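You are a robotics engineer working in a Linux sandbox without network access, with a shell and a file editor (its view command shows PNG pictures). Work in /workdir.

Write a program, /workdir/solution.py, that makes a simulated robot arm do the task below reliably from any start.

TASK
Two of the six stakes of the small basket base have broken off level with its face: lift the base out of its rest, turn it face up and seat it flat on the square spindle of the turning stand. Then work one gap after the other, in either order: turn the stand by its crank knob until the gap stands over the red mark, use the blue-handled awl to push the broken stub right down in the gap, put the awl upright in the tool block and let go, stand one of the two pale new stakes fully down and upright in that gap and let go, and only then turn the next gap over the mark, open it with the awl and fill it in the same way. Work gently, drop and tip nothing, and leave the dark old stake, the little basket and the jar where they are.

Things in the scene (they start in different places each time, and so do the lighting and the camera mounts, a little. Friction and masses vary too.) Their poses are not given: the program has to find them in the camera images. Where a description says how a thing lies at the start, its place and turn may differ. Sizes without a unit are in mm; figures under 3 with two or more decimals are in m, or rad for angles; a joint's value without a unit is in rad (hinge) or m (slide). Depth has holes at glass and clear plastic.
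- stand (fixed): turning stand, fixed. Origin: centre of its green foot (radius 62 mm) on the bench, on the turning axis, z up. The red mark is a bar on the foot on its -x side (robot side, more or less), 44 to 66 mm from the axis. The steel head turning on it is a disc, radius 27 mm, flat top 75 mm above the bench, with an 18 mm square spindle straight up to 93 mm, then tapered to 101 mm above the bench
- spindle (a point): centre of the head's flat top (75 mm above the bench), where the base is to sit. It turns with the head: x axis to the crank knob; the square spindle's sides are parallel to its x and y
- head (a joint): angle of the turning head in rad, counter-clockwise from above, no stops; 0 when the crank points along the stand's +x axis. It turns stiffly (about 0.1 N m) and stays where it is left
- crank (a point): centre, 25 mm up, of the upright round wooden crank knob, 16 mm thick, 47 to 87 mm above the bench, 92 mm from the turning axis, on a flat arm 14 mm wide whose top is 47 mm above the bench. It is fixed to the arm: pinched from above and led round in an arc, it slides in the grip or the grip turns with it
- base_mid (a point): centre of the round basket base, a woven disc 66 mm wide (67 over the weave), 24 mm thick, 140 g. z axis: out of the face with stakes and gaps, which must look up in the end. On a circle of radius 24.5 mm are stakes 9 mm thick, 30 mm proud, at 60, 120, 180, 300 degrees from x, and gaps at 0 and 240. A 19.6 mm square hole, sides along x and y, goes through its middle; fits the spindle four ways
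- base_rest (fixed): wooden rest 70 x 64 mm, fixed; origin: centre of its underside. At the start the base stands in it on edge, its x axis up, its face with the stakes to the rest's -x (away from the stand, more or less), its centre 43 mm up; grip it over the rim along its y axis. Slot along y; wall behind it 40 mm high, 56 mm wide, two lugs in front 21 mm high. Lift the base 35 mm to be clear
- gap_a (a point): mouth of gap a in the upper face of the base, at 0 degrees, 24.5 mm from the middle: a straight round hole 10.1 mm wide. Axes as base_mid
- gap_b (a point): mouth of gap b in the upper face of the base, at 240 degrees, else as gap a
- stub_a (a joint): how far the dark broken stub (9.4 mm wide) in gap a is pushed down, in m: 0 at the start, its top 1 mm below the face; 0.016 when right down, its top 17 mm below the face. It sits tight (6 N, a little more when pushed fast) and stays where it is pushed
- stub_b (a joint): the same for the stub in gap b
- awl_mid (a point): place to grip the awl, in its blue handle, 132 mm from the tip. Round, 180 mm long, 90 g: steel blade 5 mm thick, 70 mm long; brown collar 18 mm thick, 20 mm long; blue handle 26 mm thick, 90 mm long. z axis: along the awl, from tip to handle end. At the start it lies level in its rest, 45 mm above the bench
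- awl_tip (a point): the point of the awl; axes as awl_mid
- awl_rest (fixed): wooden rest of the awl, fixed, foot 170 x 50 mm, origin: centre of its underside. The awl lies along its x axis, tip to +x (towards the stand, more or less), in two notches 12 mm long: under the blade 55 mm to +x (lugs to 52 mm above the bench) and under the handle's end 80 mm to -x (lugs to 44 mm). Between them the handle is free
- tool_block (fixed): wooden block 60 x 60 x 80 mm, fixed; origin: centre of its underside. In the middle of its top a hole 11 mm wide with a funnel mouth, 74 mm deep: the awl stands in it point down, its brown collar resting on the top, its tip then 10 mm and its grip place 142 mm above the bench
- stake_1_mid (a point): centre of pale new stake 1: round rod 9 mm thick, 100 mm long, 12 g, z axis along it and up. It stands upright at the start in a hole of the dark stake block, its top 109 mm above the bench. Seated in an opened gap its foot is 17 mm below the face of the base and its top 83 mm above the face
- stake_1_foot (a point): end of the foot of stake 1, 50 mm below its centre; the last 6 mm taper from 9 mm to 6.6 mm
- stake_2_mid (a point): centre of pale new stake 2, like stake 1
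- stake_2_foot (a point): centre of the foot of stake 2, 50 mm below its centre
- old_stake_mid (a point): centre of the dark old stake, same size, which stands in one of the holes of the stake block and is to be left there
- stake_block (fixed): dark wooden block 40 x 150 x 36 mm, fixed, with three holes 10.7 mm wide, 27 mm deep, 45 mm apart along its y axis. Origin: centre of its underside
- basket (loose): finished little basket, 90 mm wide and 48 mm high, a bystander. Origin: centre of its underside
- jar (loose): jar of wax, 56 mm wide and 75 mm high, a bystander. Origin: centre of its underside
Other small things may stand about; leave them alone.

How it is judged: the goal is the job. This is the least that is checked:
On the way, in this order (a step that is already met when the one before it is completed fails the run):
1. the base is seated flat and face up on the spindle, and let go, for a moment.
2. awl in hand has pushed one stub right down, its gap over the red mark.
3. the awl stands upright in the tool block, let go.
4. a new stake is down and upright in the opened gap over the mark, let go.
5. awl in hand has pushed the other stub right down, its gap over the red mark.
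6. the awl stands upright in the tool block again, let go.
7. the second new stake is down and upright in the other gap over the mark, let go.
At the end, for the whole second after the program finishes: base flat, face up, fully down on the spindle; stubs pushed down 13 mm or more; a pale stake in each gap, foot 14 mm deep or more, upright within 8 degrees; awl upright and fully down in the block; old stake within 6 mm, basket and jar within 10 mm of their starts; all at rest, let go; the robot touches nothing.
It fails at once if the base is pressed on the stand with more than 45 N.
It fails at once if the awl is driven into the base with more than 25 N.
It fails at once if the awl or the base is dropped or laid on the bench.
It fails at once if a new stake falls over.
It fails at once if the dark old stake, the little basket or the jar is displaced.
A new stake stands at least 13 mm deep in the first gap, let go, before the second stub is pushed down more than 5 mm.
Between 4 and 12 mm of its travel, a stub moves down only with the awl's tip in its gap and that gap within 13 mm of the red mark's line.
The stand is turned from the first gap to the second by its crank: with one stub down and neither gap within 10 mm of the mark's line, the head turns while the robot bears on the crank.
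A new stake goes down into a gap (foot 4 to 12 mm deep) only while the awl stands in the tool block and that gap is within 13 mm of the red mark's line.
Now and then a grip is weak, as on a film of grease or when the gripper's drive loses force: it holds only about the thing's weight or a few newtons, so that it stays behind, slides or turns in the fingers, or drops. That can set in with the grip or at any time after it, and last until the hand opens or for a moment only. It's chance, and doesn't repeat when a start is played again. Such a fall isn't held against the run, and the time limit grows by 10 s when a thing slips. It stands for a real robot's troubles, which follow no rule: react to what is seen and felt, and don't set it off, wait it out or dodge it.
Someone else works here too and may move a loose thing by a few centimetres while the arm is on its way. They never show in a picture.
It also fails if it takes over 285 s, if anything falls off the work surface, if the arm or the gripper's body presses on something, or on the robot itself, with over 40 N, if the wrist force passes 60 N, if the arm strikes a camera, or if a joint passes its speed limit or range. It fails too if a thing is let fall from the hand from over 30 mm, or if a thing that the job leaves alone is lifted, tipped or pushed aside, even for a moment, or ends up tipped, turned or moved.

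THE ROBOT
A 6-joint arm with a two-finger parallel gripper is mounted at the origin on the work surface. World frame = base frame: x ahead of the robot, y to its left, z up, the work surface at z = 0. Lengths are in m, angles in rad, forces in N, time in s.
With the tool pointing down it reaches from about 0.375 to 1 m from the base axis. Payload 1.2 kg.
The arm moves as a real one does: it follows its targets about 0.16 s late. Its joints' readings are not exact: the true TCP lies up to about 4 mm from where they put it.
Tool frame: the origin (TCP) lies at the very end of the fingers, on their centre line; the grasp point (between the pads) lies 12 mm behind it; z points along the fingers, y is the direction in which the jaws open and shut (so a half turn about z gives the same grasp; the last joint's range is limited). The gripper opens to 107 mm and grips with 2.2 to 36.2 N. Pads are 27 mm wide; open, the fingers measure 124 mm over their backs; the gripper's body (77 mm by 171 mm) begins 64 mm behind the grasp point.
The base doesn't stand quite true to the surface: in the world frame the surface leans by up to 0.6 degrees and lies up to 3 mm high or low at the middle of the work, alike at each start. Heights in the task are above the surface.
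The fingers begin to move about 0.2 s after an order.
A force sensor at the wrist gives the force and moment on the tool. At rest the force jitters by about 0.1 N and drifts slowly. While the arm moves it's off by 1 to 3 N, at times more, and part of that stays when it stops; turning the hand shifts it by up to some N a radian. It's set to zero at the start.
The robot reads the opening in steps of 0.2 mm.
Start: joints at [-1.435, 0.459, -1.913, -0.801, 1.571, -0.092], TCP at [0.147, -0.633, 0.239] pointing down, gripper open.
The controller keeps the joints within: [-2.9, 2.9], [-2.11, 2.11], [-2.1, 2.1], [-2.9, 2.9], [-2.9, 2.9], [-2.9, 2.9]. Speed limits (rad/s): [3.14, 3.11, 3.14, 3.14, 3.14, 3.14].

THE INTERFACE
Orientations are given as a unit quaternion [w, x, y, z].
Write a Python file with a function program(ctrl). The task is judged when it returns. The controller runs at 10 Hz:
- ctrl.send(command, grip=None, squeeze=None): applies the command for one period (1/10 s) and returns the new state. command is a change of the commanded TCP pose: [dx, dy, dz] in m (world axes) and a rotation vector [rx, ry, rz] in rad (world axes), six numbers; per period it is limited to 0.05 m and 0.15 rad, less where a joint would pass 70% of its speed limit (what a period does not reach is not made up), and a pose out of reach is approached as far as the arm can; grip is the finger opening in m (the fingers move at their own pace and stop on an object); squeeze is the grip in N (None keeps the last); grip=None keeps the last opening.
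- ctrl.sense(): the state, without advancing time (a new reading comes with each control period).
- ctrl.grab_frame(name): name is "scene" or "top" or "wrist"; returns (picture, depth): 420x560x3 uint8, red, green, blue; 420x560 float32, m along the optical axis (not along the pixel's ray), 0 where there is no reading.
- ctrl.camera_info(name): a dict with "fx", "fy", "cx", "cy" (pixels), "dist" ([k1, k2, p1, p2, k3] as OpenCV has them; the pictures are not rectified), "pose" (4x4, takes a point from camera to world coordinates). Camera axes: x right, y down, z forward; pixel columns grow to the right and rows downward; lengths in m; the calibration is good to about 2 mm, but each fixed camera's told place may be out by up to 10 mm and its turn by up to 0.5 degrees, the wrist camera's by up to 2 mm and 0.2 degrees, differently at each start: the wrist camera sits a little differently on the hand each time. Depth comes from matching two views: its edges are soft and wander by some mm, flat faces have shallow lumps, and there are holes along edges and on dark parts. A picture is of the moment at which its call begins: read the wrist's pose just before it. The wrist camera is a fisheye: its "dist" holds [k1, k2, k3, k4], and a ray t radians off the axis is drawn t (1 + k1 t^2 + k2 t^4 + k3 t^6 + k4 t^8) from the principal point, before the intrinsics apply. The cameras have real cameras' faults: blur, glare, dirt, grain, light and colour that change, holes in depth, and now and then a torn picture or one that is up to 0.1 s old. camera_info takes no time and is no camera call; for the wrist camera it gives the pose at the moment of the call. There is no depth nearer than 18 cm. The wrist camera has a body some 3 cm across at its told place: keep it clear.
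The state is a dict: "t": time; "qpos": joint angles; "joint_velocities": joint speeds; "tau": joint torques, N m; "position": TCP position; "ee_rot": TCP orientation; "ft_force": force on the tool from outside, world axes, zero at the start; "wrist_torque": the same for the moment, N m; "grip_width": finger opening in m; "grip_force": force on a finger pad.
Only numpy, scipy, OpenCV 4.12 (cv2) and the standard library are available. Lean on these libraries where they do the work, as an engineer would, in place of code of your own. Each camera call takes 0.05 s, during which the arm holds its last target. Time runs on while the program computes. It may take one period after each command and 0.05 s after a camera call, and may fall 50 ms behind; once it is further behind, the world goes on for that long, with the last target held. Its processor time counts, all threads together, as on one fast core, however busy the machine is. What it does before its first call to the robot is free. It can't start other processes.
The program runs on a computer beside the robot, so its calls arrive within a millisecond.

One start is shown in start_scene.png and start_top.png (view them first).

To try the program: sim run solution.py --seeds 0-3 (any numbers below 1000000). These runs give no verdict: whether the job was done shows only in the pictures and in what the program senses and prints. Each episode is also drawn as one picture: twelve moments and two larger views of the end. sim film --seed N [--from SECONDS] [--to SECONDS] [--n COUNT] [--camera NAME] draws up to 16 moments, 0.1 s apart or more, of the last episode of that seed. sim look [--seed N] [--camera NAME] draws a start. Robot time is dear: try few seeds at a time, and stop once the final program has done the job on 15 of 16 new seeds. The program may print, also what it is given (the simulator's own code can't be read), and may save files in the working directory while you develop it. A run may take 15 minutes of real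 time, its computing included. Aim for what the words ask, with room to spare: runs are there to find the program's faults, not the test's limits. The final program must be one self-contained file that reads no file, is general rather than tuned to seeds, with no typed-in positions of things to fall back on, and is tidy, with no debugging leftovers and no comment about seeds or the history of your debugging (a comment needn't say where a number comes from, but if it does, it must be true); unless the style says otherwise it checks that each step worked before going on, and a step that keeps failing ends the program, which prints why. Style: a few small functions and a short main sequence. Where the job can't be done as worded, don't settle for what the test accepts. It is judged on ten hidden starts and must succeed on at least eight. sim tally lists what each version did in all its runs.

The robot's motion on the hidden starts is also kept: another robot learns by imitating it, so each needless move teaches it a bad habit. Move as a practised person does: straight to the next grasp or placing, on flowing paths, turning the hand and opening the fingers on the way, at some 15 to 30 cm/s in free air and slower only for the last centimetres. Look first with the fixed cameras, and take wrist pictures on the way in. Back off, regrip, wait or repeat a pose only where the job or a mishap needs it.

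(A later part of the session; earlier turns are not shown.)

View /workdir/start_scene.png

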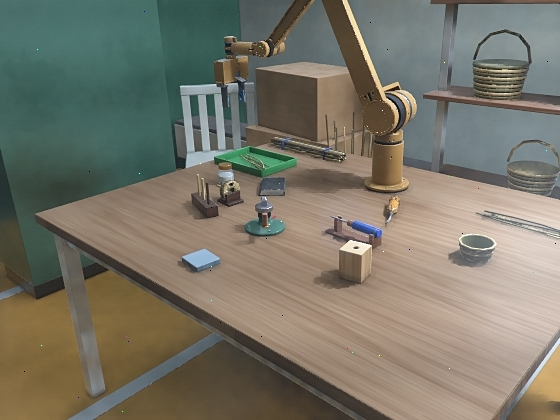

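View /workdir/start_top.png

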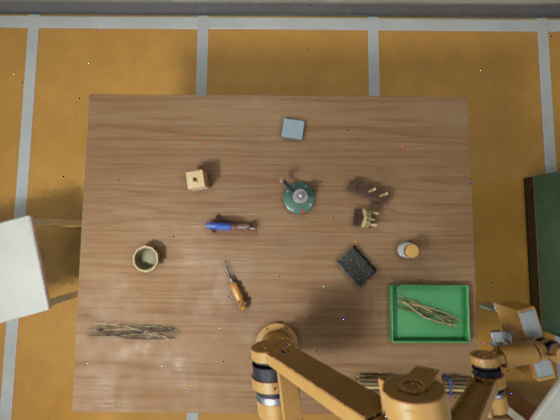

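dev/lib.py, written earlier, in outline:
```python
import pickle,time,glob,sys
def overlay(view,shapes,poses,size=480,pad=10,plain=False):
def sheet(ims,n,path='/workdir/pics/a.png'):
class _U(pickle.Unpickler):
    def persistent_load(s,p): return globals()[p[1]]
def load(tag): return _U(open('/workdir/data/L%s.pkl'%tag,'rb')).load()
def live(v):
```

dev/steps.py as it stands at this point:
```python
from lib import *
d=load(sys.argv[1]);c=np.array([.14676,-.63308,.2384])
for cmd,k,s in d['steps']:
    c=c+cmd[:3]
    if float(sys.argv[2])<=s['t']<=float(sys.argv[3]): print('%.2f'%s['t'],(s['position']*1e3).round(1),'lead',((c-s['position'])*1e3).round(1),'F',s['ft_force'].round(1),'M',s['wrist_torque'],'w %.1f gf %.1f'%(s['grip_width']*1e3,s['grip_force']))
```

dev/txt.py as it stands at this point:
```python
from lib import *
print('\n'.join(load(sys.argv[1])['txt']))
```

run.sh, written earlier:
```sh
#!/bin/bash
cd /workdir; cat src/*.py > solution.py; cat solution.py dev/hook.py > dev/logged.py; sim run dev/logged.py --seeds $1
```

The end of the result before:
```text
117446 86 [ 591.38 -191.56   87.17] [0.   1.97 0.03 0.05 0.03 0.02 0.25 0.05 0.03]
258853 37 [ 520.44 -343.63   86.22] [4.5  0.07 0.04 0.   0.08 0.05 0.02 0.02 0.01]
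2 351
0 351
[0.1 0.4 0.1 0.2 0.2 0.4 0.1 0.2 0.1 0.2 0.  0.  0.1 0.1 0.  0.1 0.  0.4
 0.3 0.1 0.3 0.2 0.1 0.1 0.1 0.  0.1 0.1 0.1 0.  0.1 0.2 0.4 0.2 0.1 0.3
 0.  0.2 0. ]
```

```bash
cd /workdir/dev; export OMP_NUM_THREADS=1; python - <<'E'
from lib import *
ims=[]
for tag in ('278906','701771','258853','942579'):
  d=load(tag); n=0
  for name,t,a,v in d['calls']:
    if name=='see_stand' and a[0].seated is not None and any(s.where=='hand' for s in a[0].stakes) and n<2:
        n+=1; b=rekind(a)[0]; v=live(v); see_stand(v,*a); g=[s.gap for s in b.stakes if s.where=='hand'][0]
        sh=[marking(rod(5.05,-1,0,use='t',pitch=2))]
        im=overlay(v,sh,[b.mouth(g)],450,pad=4); cv2.putText(im,tag+' %.0f'%t,(3,14),0,.5,(255,255,255),2); ims.append(np.clip(im*1.6,0,255).astype(np.uint8))
sheet(ims,4)
E
python steps.py 278906 41.8 42.8 | cut -c1-125;python steps.py 278906 47.3 49 | cut -c1-125
```

View /workdir/pics/a.png

```text
41.80 [601.2 -44.1 184.4] lead [-0.1  0.5 -8.7] F [0.4 0.  0. ] M [-0.08 -0.16 -0.  ] w 7.8 gf 12.0
41.90 [601.4 -44.  179.5] lead [-0.3  0.5 -8.4] F [0.3 0.  0.3] M [-0.09 -0.16  0.01] w 7.8 gf 12.0
42.00 [601.  -43.8 173.7] lead [ 0.   0.4 -5.4] F [ 0.8 -0.  -0.3] M [-0.1  -0.16  0.01] w 7.8 gf 12.0
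42.10 [600.9 -43.7 169.8] lead [ 0.1  0.3 -3.1] F [0.5 0.5 0.2] M [-0.08 -0.17  0.02] w 7.8 gf 12.0
42.20 [601.  -43.7 167.7] lead [ 0.   0.2 -2.2] F [0.4 0.3 0.1] M [-0.1  -0.17  0.  ] w 7.8 gf 12.0
42.30 [601.1 -43.6 166.4] lead [-0.1  0.2 -2.1] F [ 0.1 -0.2 -0.1] M [-0.08 -0.17  0.01] w 7.8 gf 12.0
42.40 [601.1 -43.6 165.3] lead [-0.1  0.2 -2.2] F [-0.  -0.2  1.2] M [-0.06 -0.07  0.01] w 7.8 gf 12.0
42.50 [601.8 -43.7 164.8] lead [-0.8  0.3 -2.8] F [-0.1 -0.3  5.5] M [0.02 0.28 0.04] w 7.8 gf 12.0
42.60 [602.3 -43.8 164.3] lead [-1.2  0.4 -1.7] F [-0.8 -0.1  8.4] M [0.08 0.51 0.05] w 7.8 gf 12.0
42.70 [602.3 -43.8 164.3] lead [-0.9  0.3  0.5] F [-1.1 -0.3  7.5] M [0.06 0.46 0.04] w 7.8 gf 12.0
42.80 [601.9 -43.7 164.3] lead [-0.2  0.1  2.4] F [-0.1  0.   4.6] M [0.02 0.22 0.03] w 7.8 gf 12.0
47.35 [600.9 -43.8 169. ] lead [ 0.1  0.3 -3.1] F [ 0.5 -0.2 -0. ] M [-0.1  -0.18  0.  ] w 7.8 gf 12.0
47.45 [601.  -43.7 166.9] lead [ 0.   0.2 -2.2] F [ 0.6 -0.4  0. ] M [-0.1  -0.17  0.01] w 7.8 gf 12.0
47.55 [601.1 -43.7 165.6] lead [-0.1  0.2 -2.1] F [0.6 0.  0.1] M [-0.09 -0.16  0.  ] w 7.8 gf 12.0
47.65 [601.4 -43.7 164.8] lead [-0.5  0.3 -2.5] F [-0.1 -0.6  3.8] M [-0.04  0.11  0.04] w 7.8 gf 12.0
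47.75 [601.5 -43.8 164. ] lead [-0.5  0.3 -1.8] F [ 0.4 -0.2  0.1] M [-0.18 -0.05  0.03] w 7.8 gf 12.0
47.85 [600.6 -43.6 162.3] lead [ 0.4  0.1 -1.3] F [ 0.  -0.  -0.4] M [-0.1  -0.12  0.02] w 7.8 gf 12.0
47.95 [600.7 -43.6 161.3] lead [ 0.2  0.1 -1.5] F [ 0.  -0.1 -0.2] M [-0.13 -0.06  0.02] w 7.8 gf 12.0
48.05 [600.8 -43.6 160.3] lead [ 0.1  0.1 -1.9] F [-0.2 -0.   0.2] M [-0.14 -0.04  0.03] w 7.8 gf 12.0
48.15 [600.8 -43.6 159. ] lead [ 0.1  0.2 -2.5] F [-0.1 -0.5  0.6] M [-0.15 -0.01  0.03] w 7.8 gf 12.0
48.25 [600.9 -43.6 157.4] lead [ 0.   0.2 -3.6] F [ 0.2 -0.8 -0. ] M [-0.16 -0.    0.03] w 7.8 gf 12.0
48.35 [600.9 -43.5 155.1] lead [ 0.   0.2 -4.2] F [-0.4 -0.6  0.3] M [-0.16 -0.01  0.05] w 7.8 gf 12.0
48.45 [600.8 -43.5 152.3] lead [ 0.1  0.2 -3.2] F [ 0.2 -0.2  0.3] M [-0.16 -0.01  0.04] w 7.8 gf 12.0
48.55 [600.8 -43.5 150. ] lead [ 0.1  0.2 -2.1] F [-0.  -0.4 -0.1] M [-0.16 -0.01  0.03] w 7.8 gf 12.0
48.65 [600.8 -43.5 148.5] lead [ 0.1  0.2 -1.8] F [-0.2 -0.5  0. ] M [-0.17  0.03  0.04] w 7.8 gf 12.0
48.75 [601.6 -43.6 148.3] lead [-0.8  0.3 -2.7] F [-1.1 -0.9  7.2] M [-0.04  0.6   0.09] w 7.8 gf 12.0
48.85 [602.2 -43.7 148.1] lead [-1.4  0.4 -1.8] F [-1.8 -0.7  9.6] M [0.02 0.75 0.1 ] w 7.8 gf 12.0
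48.95 [602.3 -43.8 148.1] lead [-0.1  0.  -0. ] F [-1.4 -0.8  9.1] M [-0.02  0.7   0.09] w 7.8 gf 12.0
```

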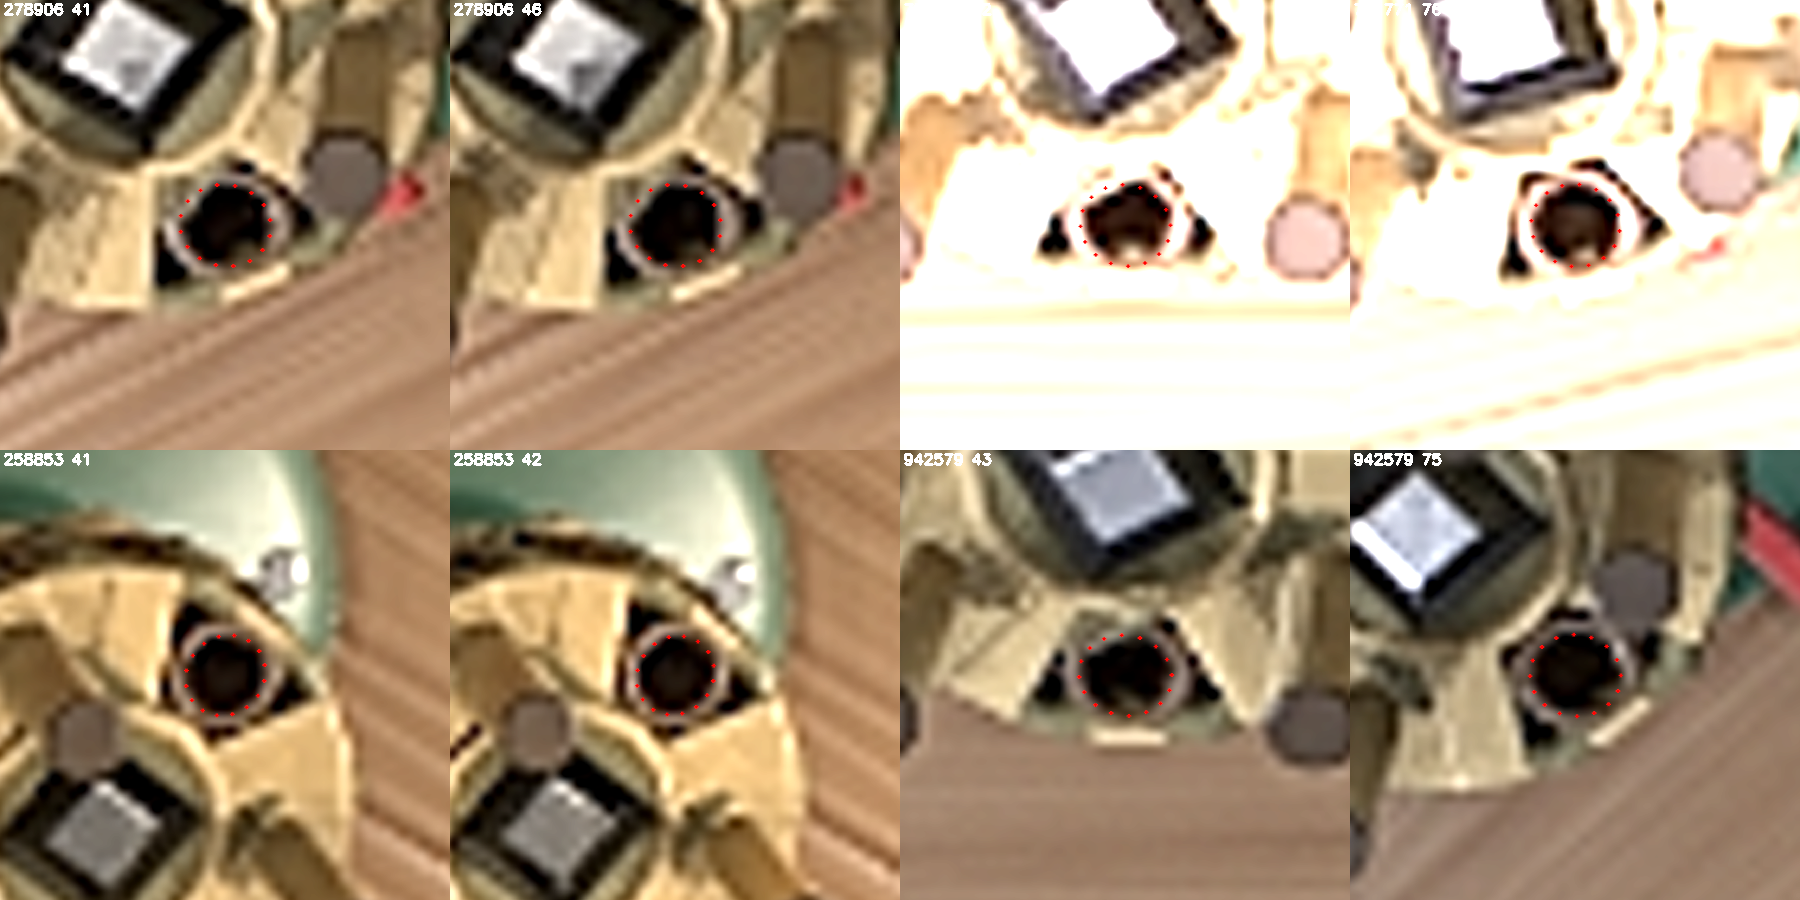

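```bash
cd /workdir; cat src/*.py > solution.py; python -c "import ast;ast.parse(open('solution.py').read())"; wc -l solution.py; awk 'length>120{print FNR": "$0}' solution.py; grep -nE "open\(|pickle|seed|debug|TODO|print\(" solution.py; grep -n "#" solution.py | grep -v -- "-----" | cut -c1-170; sed -n '/^def lower/,/^def take_rod/p;/^def attempt/,$p' solution.py
```

```text
1623 solution.py
1608:            print(f"{step.__name__}: {reason}")
1621:        print("Both gaps are filled.")
1623:        print("Stopped:", failure)
100:# Link lengths fitted to the joint and TCP readings.
102:ROLL_ERROR = turn(2, -0.57 * DEG)  # from the told TCP pose to the true one; fitted to wrist views of the fixed things
143:# The hand (tool frame) and the forearm's end (frame of joint 4) as balls: x, y, z, radius.
277:    if name == "block":  # unlike the jar, it has a dark hole in its top
301:        leeway = 15 * MM if top > 0.036 else 5 * MM  # the taller things are loose and may be moved
318:    redness[(np.cos(angles) > 0) | (np.cos(angles - heading(head)) > 0.94)] = -1  # the far side, and the crank
338:# planes: one array of bounding planes per convex solid; edges: rows of point, tangent,
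339:# the two faces' normals, and whether the edge shows only as an outline.
432:RACKED = joined(rod(4.5, 27, 100, use="s", pitch=3), rod(4.5, 27, 100, use="t", pitch=0.45))  # its top shows best
434:# The things that are handled come in parts, and the picture has to bear out each of them.
574:FACE = 99 * MM  # height of the seated base's face
577:STAKE_FOOT = 9 * MM  # height of a stake's foot in the stake block
583:# body: balls that fill it; width: between the pads; gone: the opening below which it has left the hand;
584:# hold: how far up its z axis it is gripped.  The origin of an awl or a stake is its lower end.
593:# The fixed things as upright posts in their own frames: x, y, radius, top.
611:        self.slot, self.gap = slot, None  # a stake's y in the stake block, and the angle of its gap
612:        self.pose = None  # in the tool frame while in the hand; in the world when on the bench or lost
613:        self.home = self.goal = None  # (where, pose) that it was last taken from, and was bound for
614:        self.missed = False  # looked for at home in vain
615:        self.loosened = False  # the grip on it has been felt to weaken
616:        self.slipped = False  # seen to have moved in the hand
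617:        self.felt = False  # a touch has shown how far it sticks out of the hand
629:        self.head_doubt = 0.06  # how far out the head's angle may be
630:        self.seated = None  # pose of the seated base, with its origin on the bench
634:        self.way, self.order, self.opened = 0, GAP_ANGLES, []  # way onto the spindle; gaps to work, gaps opened
635:        self.registered = False  # whether the top camera's offset has been taken out
729:    with contextlib.suppress(Unseen):  # the crank shows better from here than from over the spindle
826:    sideways = is_base or thing.home[1][2, 2] < 0.7  # it can stay behind across its axis when it is lifted
846:        if not is_base:  # a rod more likely slides than turns, and hardly does both so that its end stays on one pixel
872:    if kind is AWL_KIND and middle[2] > FACE + 0.03:  # left leaning in a gap
956:STAND_OFF = 65 * MM  # how far back along the fingers a grasp is looked at
1008:    picks = shift(z=max(-underside, 0)) @ pose @ grips  # the arm may see the bench lower than zero
1030:    grips = grasp(spins, -leans)  # the camera ends up low, where it sees the spindle under the base
1060:    for stake in bench.stakes_in("stand"):  # it goes round with the head: turn the hand back instead
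1065:    slanting = np.sin(yaw + (follow - 1) * sweep * share - heading(bench.head)) ** 2  # pads that drag, not push
1086:    if standing:  # a leaning camera sees a slip of the awl better
1130:        reach = np.hypot(*place(bench.head)[:2]) - 0.64  # beyond this the plain wrist solution has the more room
1151:FAST, NEAR, CREEP = 0.28, 0.13, 0.012  # m/s
1152:TURN_RATE, JOINT_RATE = 1.3, 1.7  # rad/s
1153:SMOOTHING = 4  # periods over which starts, stops and corners are rounded
1155:# depth: how far the hand went; touch: the depth since which it has met resistance; firm: it came to a stop;
1156:# stop: how far the thing went, which is less than the depth if it slid in the fingers.
1177:        self.way_out = []  # poses by which the next journey leaves the present place
1314:# A place to put a thing in.  mouths(): the thing's possible poses as it enters; see(view, hiding): look at the
1315:# place; cost(yaws, indices): per mouth; height, beside: where the look is taken, above the mouth and beside the
1316:# stand's axis (a rod's end shows badly against the base); bottom: depth when home; force: to press with;
1317:# play: how far off the thing may be and still find its way in.
1319:# Where to feel for a socket, in units of its play: towards the wrist camera, which judges distance worst, and across.
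1361:    if sunk > 0:  # a low thing on the bench: feel for the bench with the fingertips
1438:        arm.way_out = [shift(z=0.015) @ arm.target]  # it sits quite otherwise than was thought: line up anew
1464:            thing.pose, thing.felt = thing.pose @ shift(z=feel.depth), True  # the rim shows how far it sticks out
1551:    if not held:  # the knob was left about a pad's width behind the hand
def lower(arm, socket, tool, mouth):
    """Go down into a socket from the look over it; returns what was felt."""
    axis = mouth[:3, 2]
    arm.move(*arm.way_out, *[shift(*axis * socket.height * share) @ tool for share in (1.0, 0.45)], speed=0.1)
    arm.way_out = [shift(*axis * (socket.height + 0.005)) @ tool]
    return arm.press(place(tool), axis, socket.bottom, socket.force, (20 if arm.held.kind is STAKE_KIND else 7) * MM)


def put_in(arm, bench, socket, is_in):
    """Lower the held thing into a socket; returns its pose at the mouth.

    If is_in(feel) says that it missed, look again, and then feel about for the way in.
    """
    thing = arm.held
    for offsets in (SEARCH[:1], SEARCH):
        tool, mouth = line_up(arm, bench, socket)
        ahead = unit(tool[:3, 0] * [1, 1, 0]) * socket.play
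        for towards, across in offsets:
            feel = lower(arm, socket, shift(*towards * ahead + across * np.cross(UP, ahead)) @ tool, mouth)
            if is_in(feel):
                return mouth
        if thing.kind is not BASE_KIND and feel.depth < 0.025 and feel.touch is not None:
            thing.pose, thing.felt = thing.pose @ shift(z=feel.depth), True  # the rim shows how far it sticks out
    raise Failure(f"the {thing.kind.name} does not go in")


def release(arm, where):
    thing = arm.held
    arm.let_go(thing.kind.opening)
    thing.where, arm.way_out = where, [stand_off(arm.target, where)]


def take_rod(arm, bench, things, gap):
def attempt(step, *arguments):
    """Do a step, and take it up again after a mishap."""
    for _ in range(5):
        try:
            return step(*arguments)
        except Mishap as mishap:
            reason = mishap
            print(f"{step.__name__}: {reason}")
    raise Failure(f"{step.__name__} keeps failing: {reason}")


def program(ctrl):
    try:
        arm, bench = Arm(ctrl), Bench(*survey(ctrl))
        attempt(seat_base, arm, bench)
        for gap in bench.order:
            attempt(turn_to_mark, arm, bench, gap)
            attempt(open_gap, arm, bench, gap)
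            attempt(fill_gap, arm, bench, gap)
        arm.move(*arm.way_out or [arm.target])
        print("Both gaps are filled.")
    except Failure as failure:
        print("Stopped:", failure)
```

```bash
cd /workdir; md5sum solution.py; sim run solution.py --seeds 100-103 2>&1; sim run solution.py --seeds 104-107 2>&1
```

```text
a67268ea7bda4322ba9902dd1b0d1890  solution.py
seed 100: ran (79.9 s, 1.15 s of it while the program computed)
  peaks (forces smoothed over 0.04 s; joint_speed as a share of its limit): {'wrist_N': 16.71, 'joint_speed': 0.5}
  printed:
    Both gaps are filled.
seed 101: ran (78.76 s, 1.31 s of it while the program computed)
  peaks (forces smoothed over 0.04 s; joint_speed as a share of its limit): {'wrist_N': 16.61, 'joint_speed': 0.49}
  printed:
    Both gaps are filled.
seed 102: ran (82.09 s, 2.14 s of it while the program computed)
  peaks (forces smoothed over 0.04 s; joint_speed as a share of its limit): {'wrist_N': 15.18, 'joint_speed': 0.44}
  printed:
    Both gaps are filled.
seed 103: ran (85.19 s, 1.44 s of it while the program computed)
  peaks (forces smoothed over 0.04 s; joint_speed as a share of its limit): {'wrist_N': 16.34, 'joint_speed': 0.49}
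  printed:
    Both gaps are filled.
seed 100 drawn, picture: /workdir/pics/film_97_100.png
seed 101 drawn, picture: /workdir/pics/film_97_101.png
seed 102 drawn, picture: /workdir/pics/film_97_102.png
seed 103 drawn, picture: /workdir/pics/film_97_103.png
4 run
seed 104: ran (82.29 s, 1.44 s of it while the program computed)
  peaks (forces smoothed over 0.04 s; joint_speed as a share of its limit): {'wrist_N': 14.39, 'joint_speed': 0.46}
  printed:
    Both gaps are filled.
seed 105: ran (117.72 s, 1.17 s of it while the program computed)
  peaks (forces smoothed over 0.04 s; joint_speed as a share of its limit): {'wrist_N': 16.71, 'joint_speed': 0.48}
  printed:
    fill_gap: the new stake slipped out of the fingers
    Both gaps are filled.
seed 106: ran (81.21 s, 1.41 s of it while the program computed)
  peaks (forces smoothed over 0.04 s; joint_speed as a share of its limit): {'wrist_N': 14.52, 'joint_speed': 0.52}
  printed:
    fill_gap: the new stake slipped out of the fingers
    Both gaps are filled.
seed 107: ran (80.5 s, 1.65 s of it while the program computed)
  peaks (forces smoothed over 0.04 s; joint_speed as a share of its limit): {'wrist_N': 16.11, 'joint_speed': 0.51}
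  printed:
    Both gaps are filled.
seed 104 drawn, picture: /workdir/pics/film_101_104.png
seed 105 drawn, picture: /workdir/pics/film_101_105.png
seed 106 drawn, picture: /workdir/pics/film_101_106.png
seed 107 drawn, picture: /workdir/pics/film_101_107.png
4 run
```

View /workdir/pics/film_101_105.png

```bash
cd /workdir; sim film --seed 105 --from 38 --to 116 --n 16 --camera wrist
```

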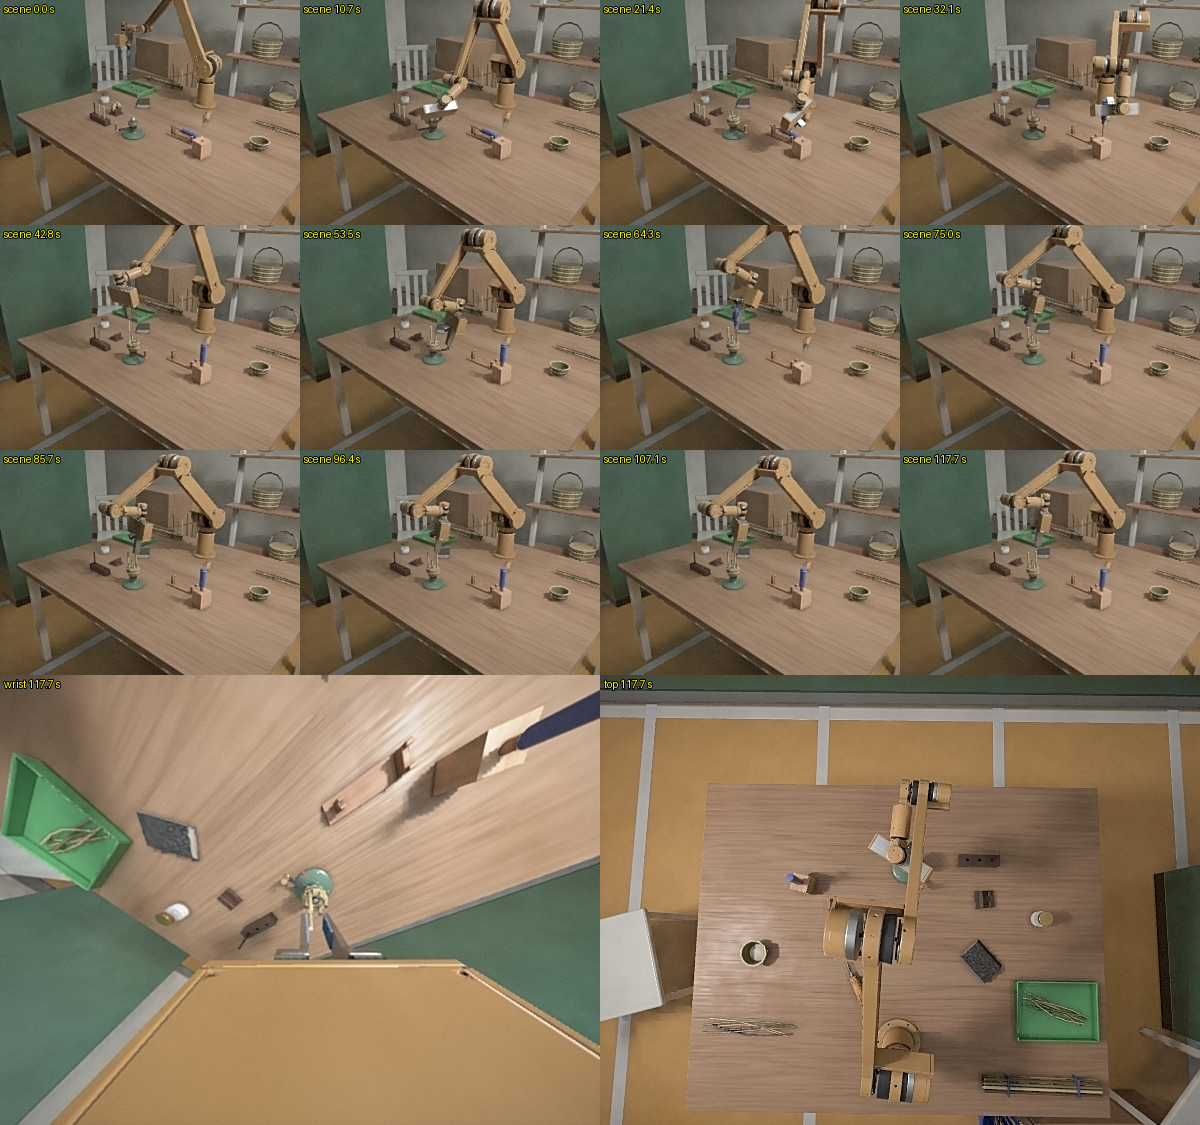

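```text
picture: /workdir/pics/part_1_105.png
```

View /workdir/pics/part_1_105.png

```bash
cd /workdir; dev/run.sh 105 | grep -v drawn; md5sum solution.py
```

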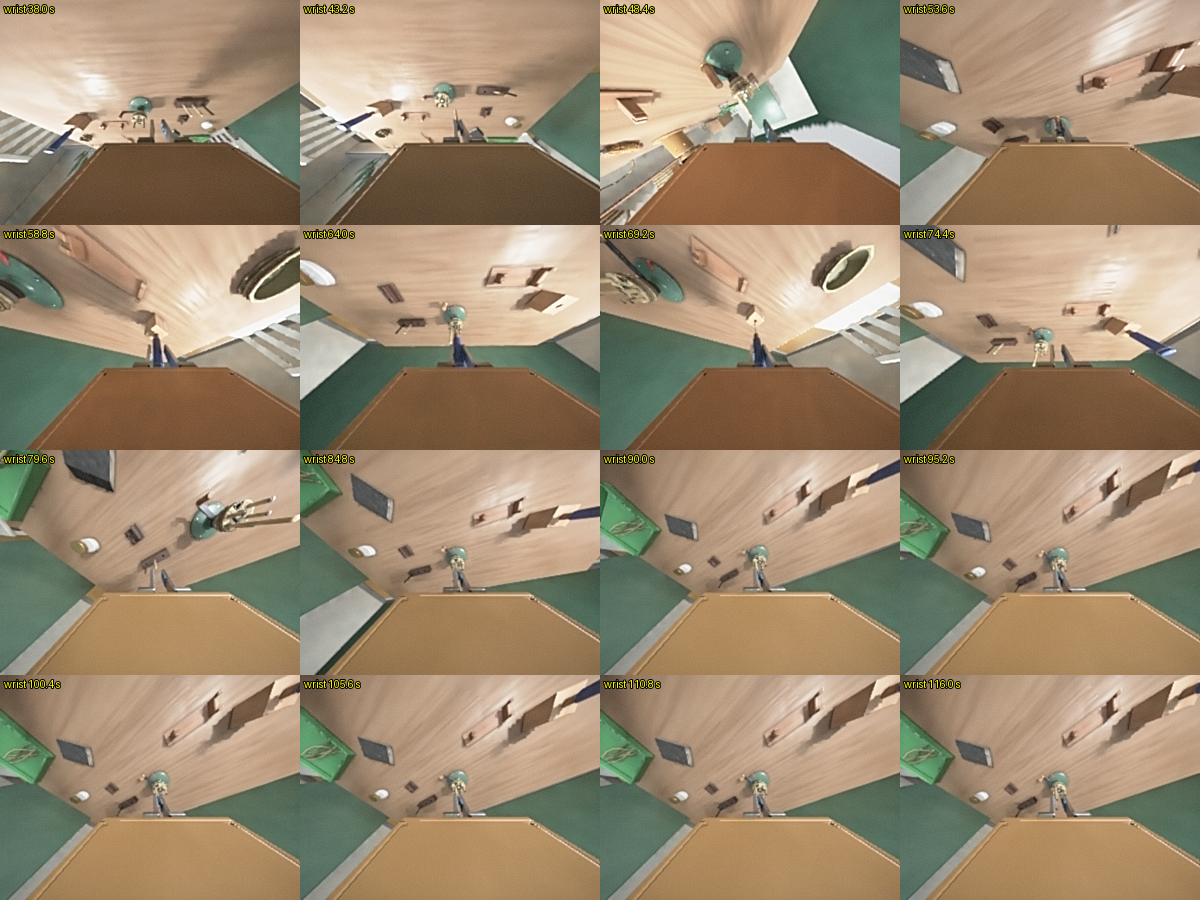

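```text
seed 105: ran (122.62 s, 1.37 s of it while the program computed)
  peaks (forces smoothed over 0.04 s; joint_speed as a share of its limit): {'wrist_N': 19.88, 'joint_speed': 0.48}
  printed:
    121.1 Stopped: the new stake does not go in
    base:26.0/25.9(8,19N) awl:18.0/0.9(1,14N) awl:69.4/69.4(1,10N) stake:24.2/24.0(1,9N) awl:18.4/0.8(2,14N) awl:69.5/69.5(2,11N) stake:-0.2/-0.4(1,8N) [held x2] stake:0.2/-0.2(1,11N) stake:0.3/-0.2(1,11N) stake:0.1/-0.2(1,9N) stake:0.1/-0.3(0,9N) stake:0.0/-0.2(1,10N) stake:0.1/-0.2(1,8N) stake:0.4/0.2(1,9N) stake:-0.1/-0.3(1,8N) stake:0.0/-0.2(0,10N) moved:10(h47),2(h85),27(h82),6(h90)
    LOG 453566 weak 50 40.7:6.7N/8.0 40.8:6.7N/8.0 40.9:6.7N/8.0 41.0:6.7N/8.0 41.1:6.7N/8.0 41.2:6.7N/7.8 41.3:6.7N/7.8 41.4:6.7N/7.8
1 run
a67268ea7bda4322ba9902dd1b0d1890  solution.py
```

```bash
cd /workdir; export OMP_NUM_THREADS=1; python dev/txt.py 453566 | sed -n 17,48p; cd dev; python - <<'E'
from lib import *
ims=[]
d=load('453566')
for i,(v,sh,p,x,s,t) in enumerate(d['fits']):
    if 72<t<90: ims+=[overlay(v,sh,p,480),overlay(v,sh,p,480,plain=True)]
sheet(ims,4)
E
```

View /workdir/pics/a.png

```text
35.0 press awl:69.4/69.4(1,10N)
39.0   see_stake_in_rack [-7.46 -1.74 -0.19 47.33 -0.54  1.25] [0.71 0.92 0.89 0.92]
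42.3   see_held [-0.1   2.4  -0.69  1.66 -0.77  0.09] [0.88 0.93 0.81]
42.3   see_held [-0.37  2.37 -0.4   1.5  -0.59  0.3 ] [0.89 0.93 0.81]
42.3   see_stand [-0.8  -0.27 -0.14  2.05  0.09  0.21  0.12] [0.8  0.84 0.  ]
45.9 press stake:24.2/24.0(1,9N)
50.6   see_stand [ 3.25  2.19  0.08 11.77 -0.05 -0.11  8.86] [0.68 0.74 0.  ]
57.4   see_awl_in_block [-2.91  2.52  0.04 -1.65  1.88  0.61 -1.77  0.94] [0.88 0.   0.96 0.86]
61.8   see_held [-0.02  0.38  0.39  0.18  5.24 -3.22] [0.97 0.74 0.68]
61.8   see_held [ -0.38   0.9    0.63   2.19   5.89 -14.51] [0.97 0.84 0.74]
61.8   see_stand [ -1.98  -0.53  -0.06 -26.21  -0.11  -0.17  -3.36] [0.74 0.87 0.  ]
65.6 press awl:18.4/0.8(2,14N)
68.5   see_held [-0.06  0.69  0.09  1.37  6.03 -3.71] [0.98 0.84 0.82]
68.5   see_held [ -0.37   0.86   0.25  71.26   5.16 -10.78] [0.98 0.86 0.85]
68.5   see_block [ 0.26 -0.    0.08 -4.56] [0.88 0.  ]
72.1 press awl:69.5/69.5(2,11N)
76.3   see_stake_in_rack [ 2.1   2.93 -0.27 -7.62 -1.95 -2.88] [0.8  0.85 0.82]
80.1   see_held [ 0.05  0.59  0.8  -1.7   1.6  -0.18] [0.83 0.58 0.94]
80.1   see_held [ 0.09  0.6   0.82 -2.75  1.61 -0.84] [0.83 0.58 0.86]
80.1   see_stand [ 0.62  0.36 -0.06  1.79 -0.1  -0.06 35.74] [0.73 0.85 0.  ]
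82.1 press stake:-0.2/-0.4(1,8N)
85.7   see_held [-0.01  0.35 -0.03 -4.55  2.1  -0.3 ] [0.86 0.65 0.96]
85.7   see_held [-0.07  0.35 -0.02 -5.92  2.06 -1.22] [0.87 0.64 0.96]
85.7   see_stand [ 0.69 -0.44 -0.11 -1.38 -0.18 -0.05  2.69] [0.65 0.88 0.  ]
87.9 press stake:0.2/-0.2(1,11N)
91.8 press stake:0.3/-0.2(1,11N)
95.7 press stake:0.1/-0.2(1,9N)
99.6 press stake:0.1/-0.3(0,9N)
103.6 press stake:0.0/-0.2(1,10N)
107.5 press stake:0.1/-0.2(1,8N)
111.4 press stake:0.4/0.2(1,9N)
115.2 press stake:-0.1/-0.3(1,8N)
```

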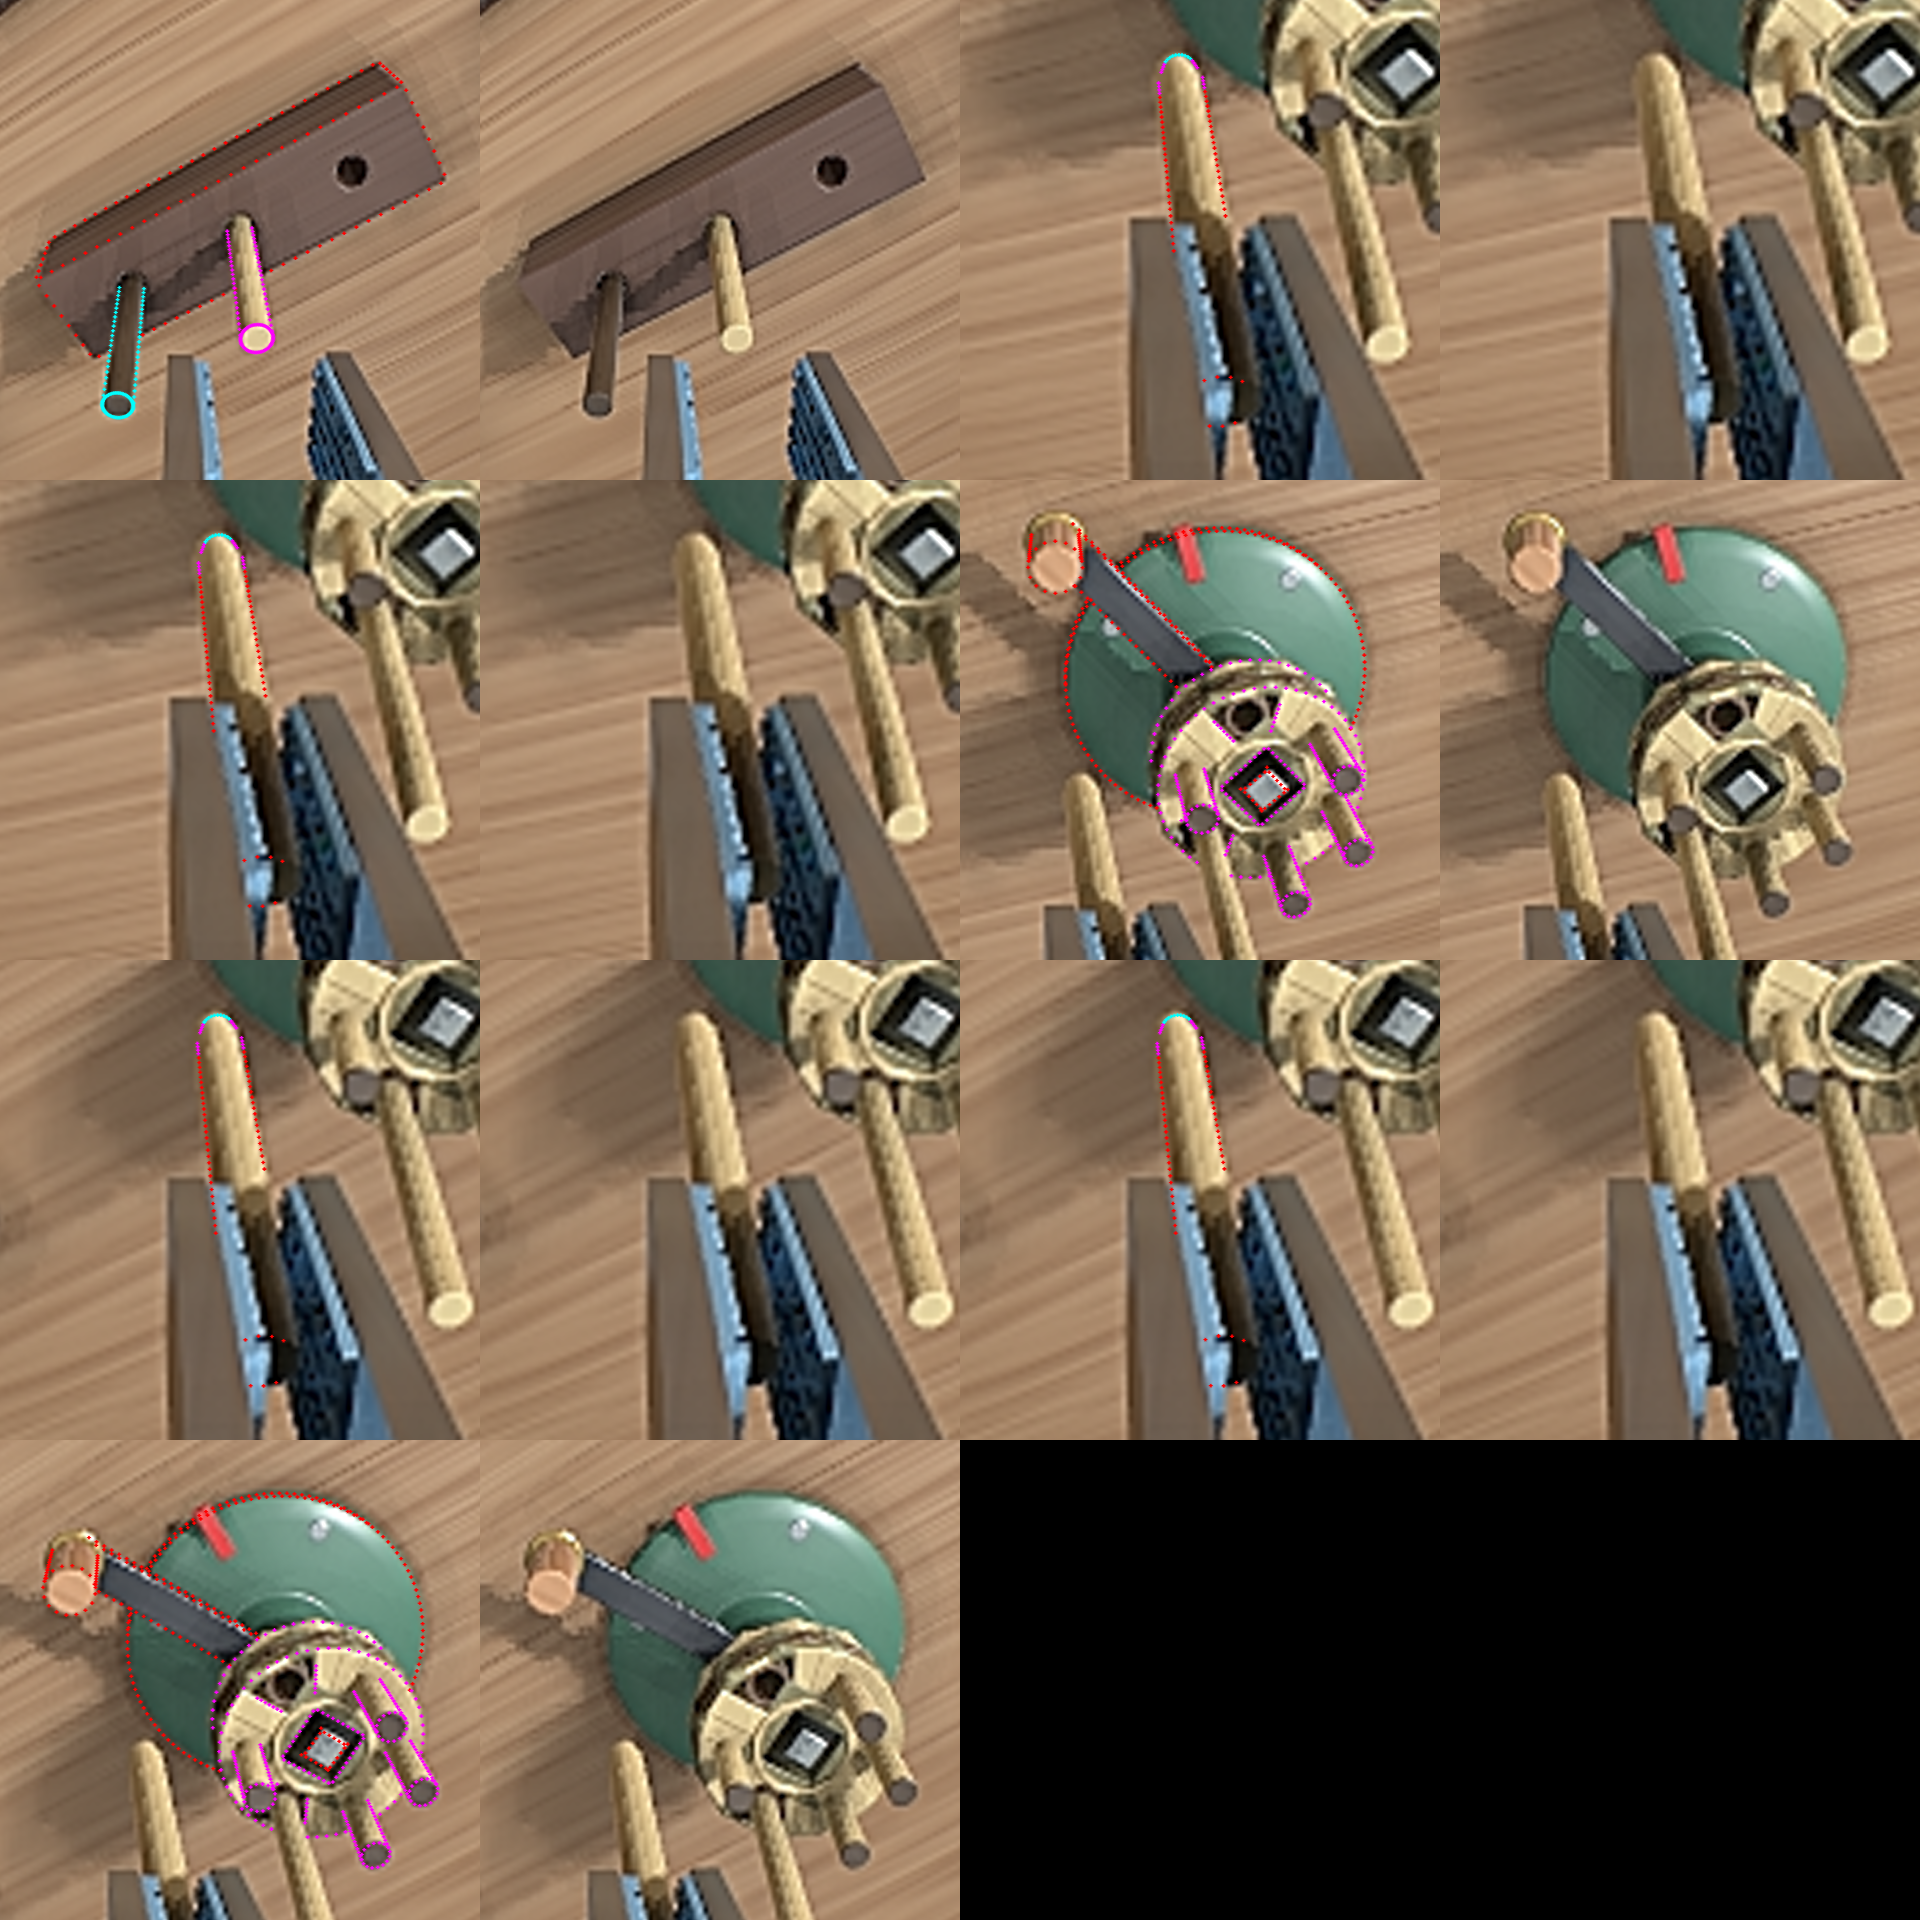

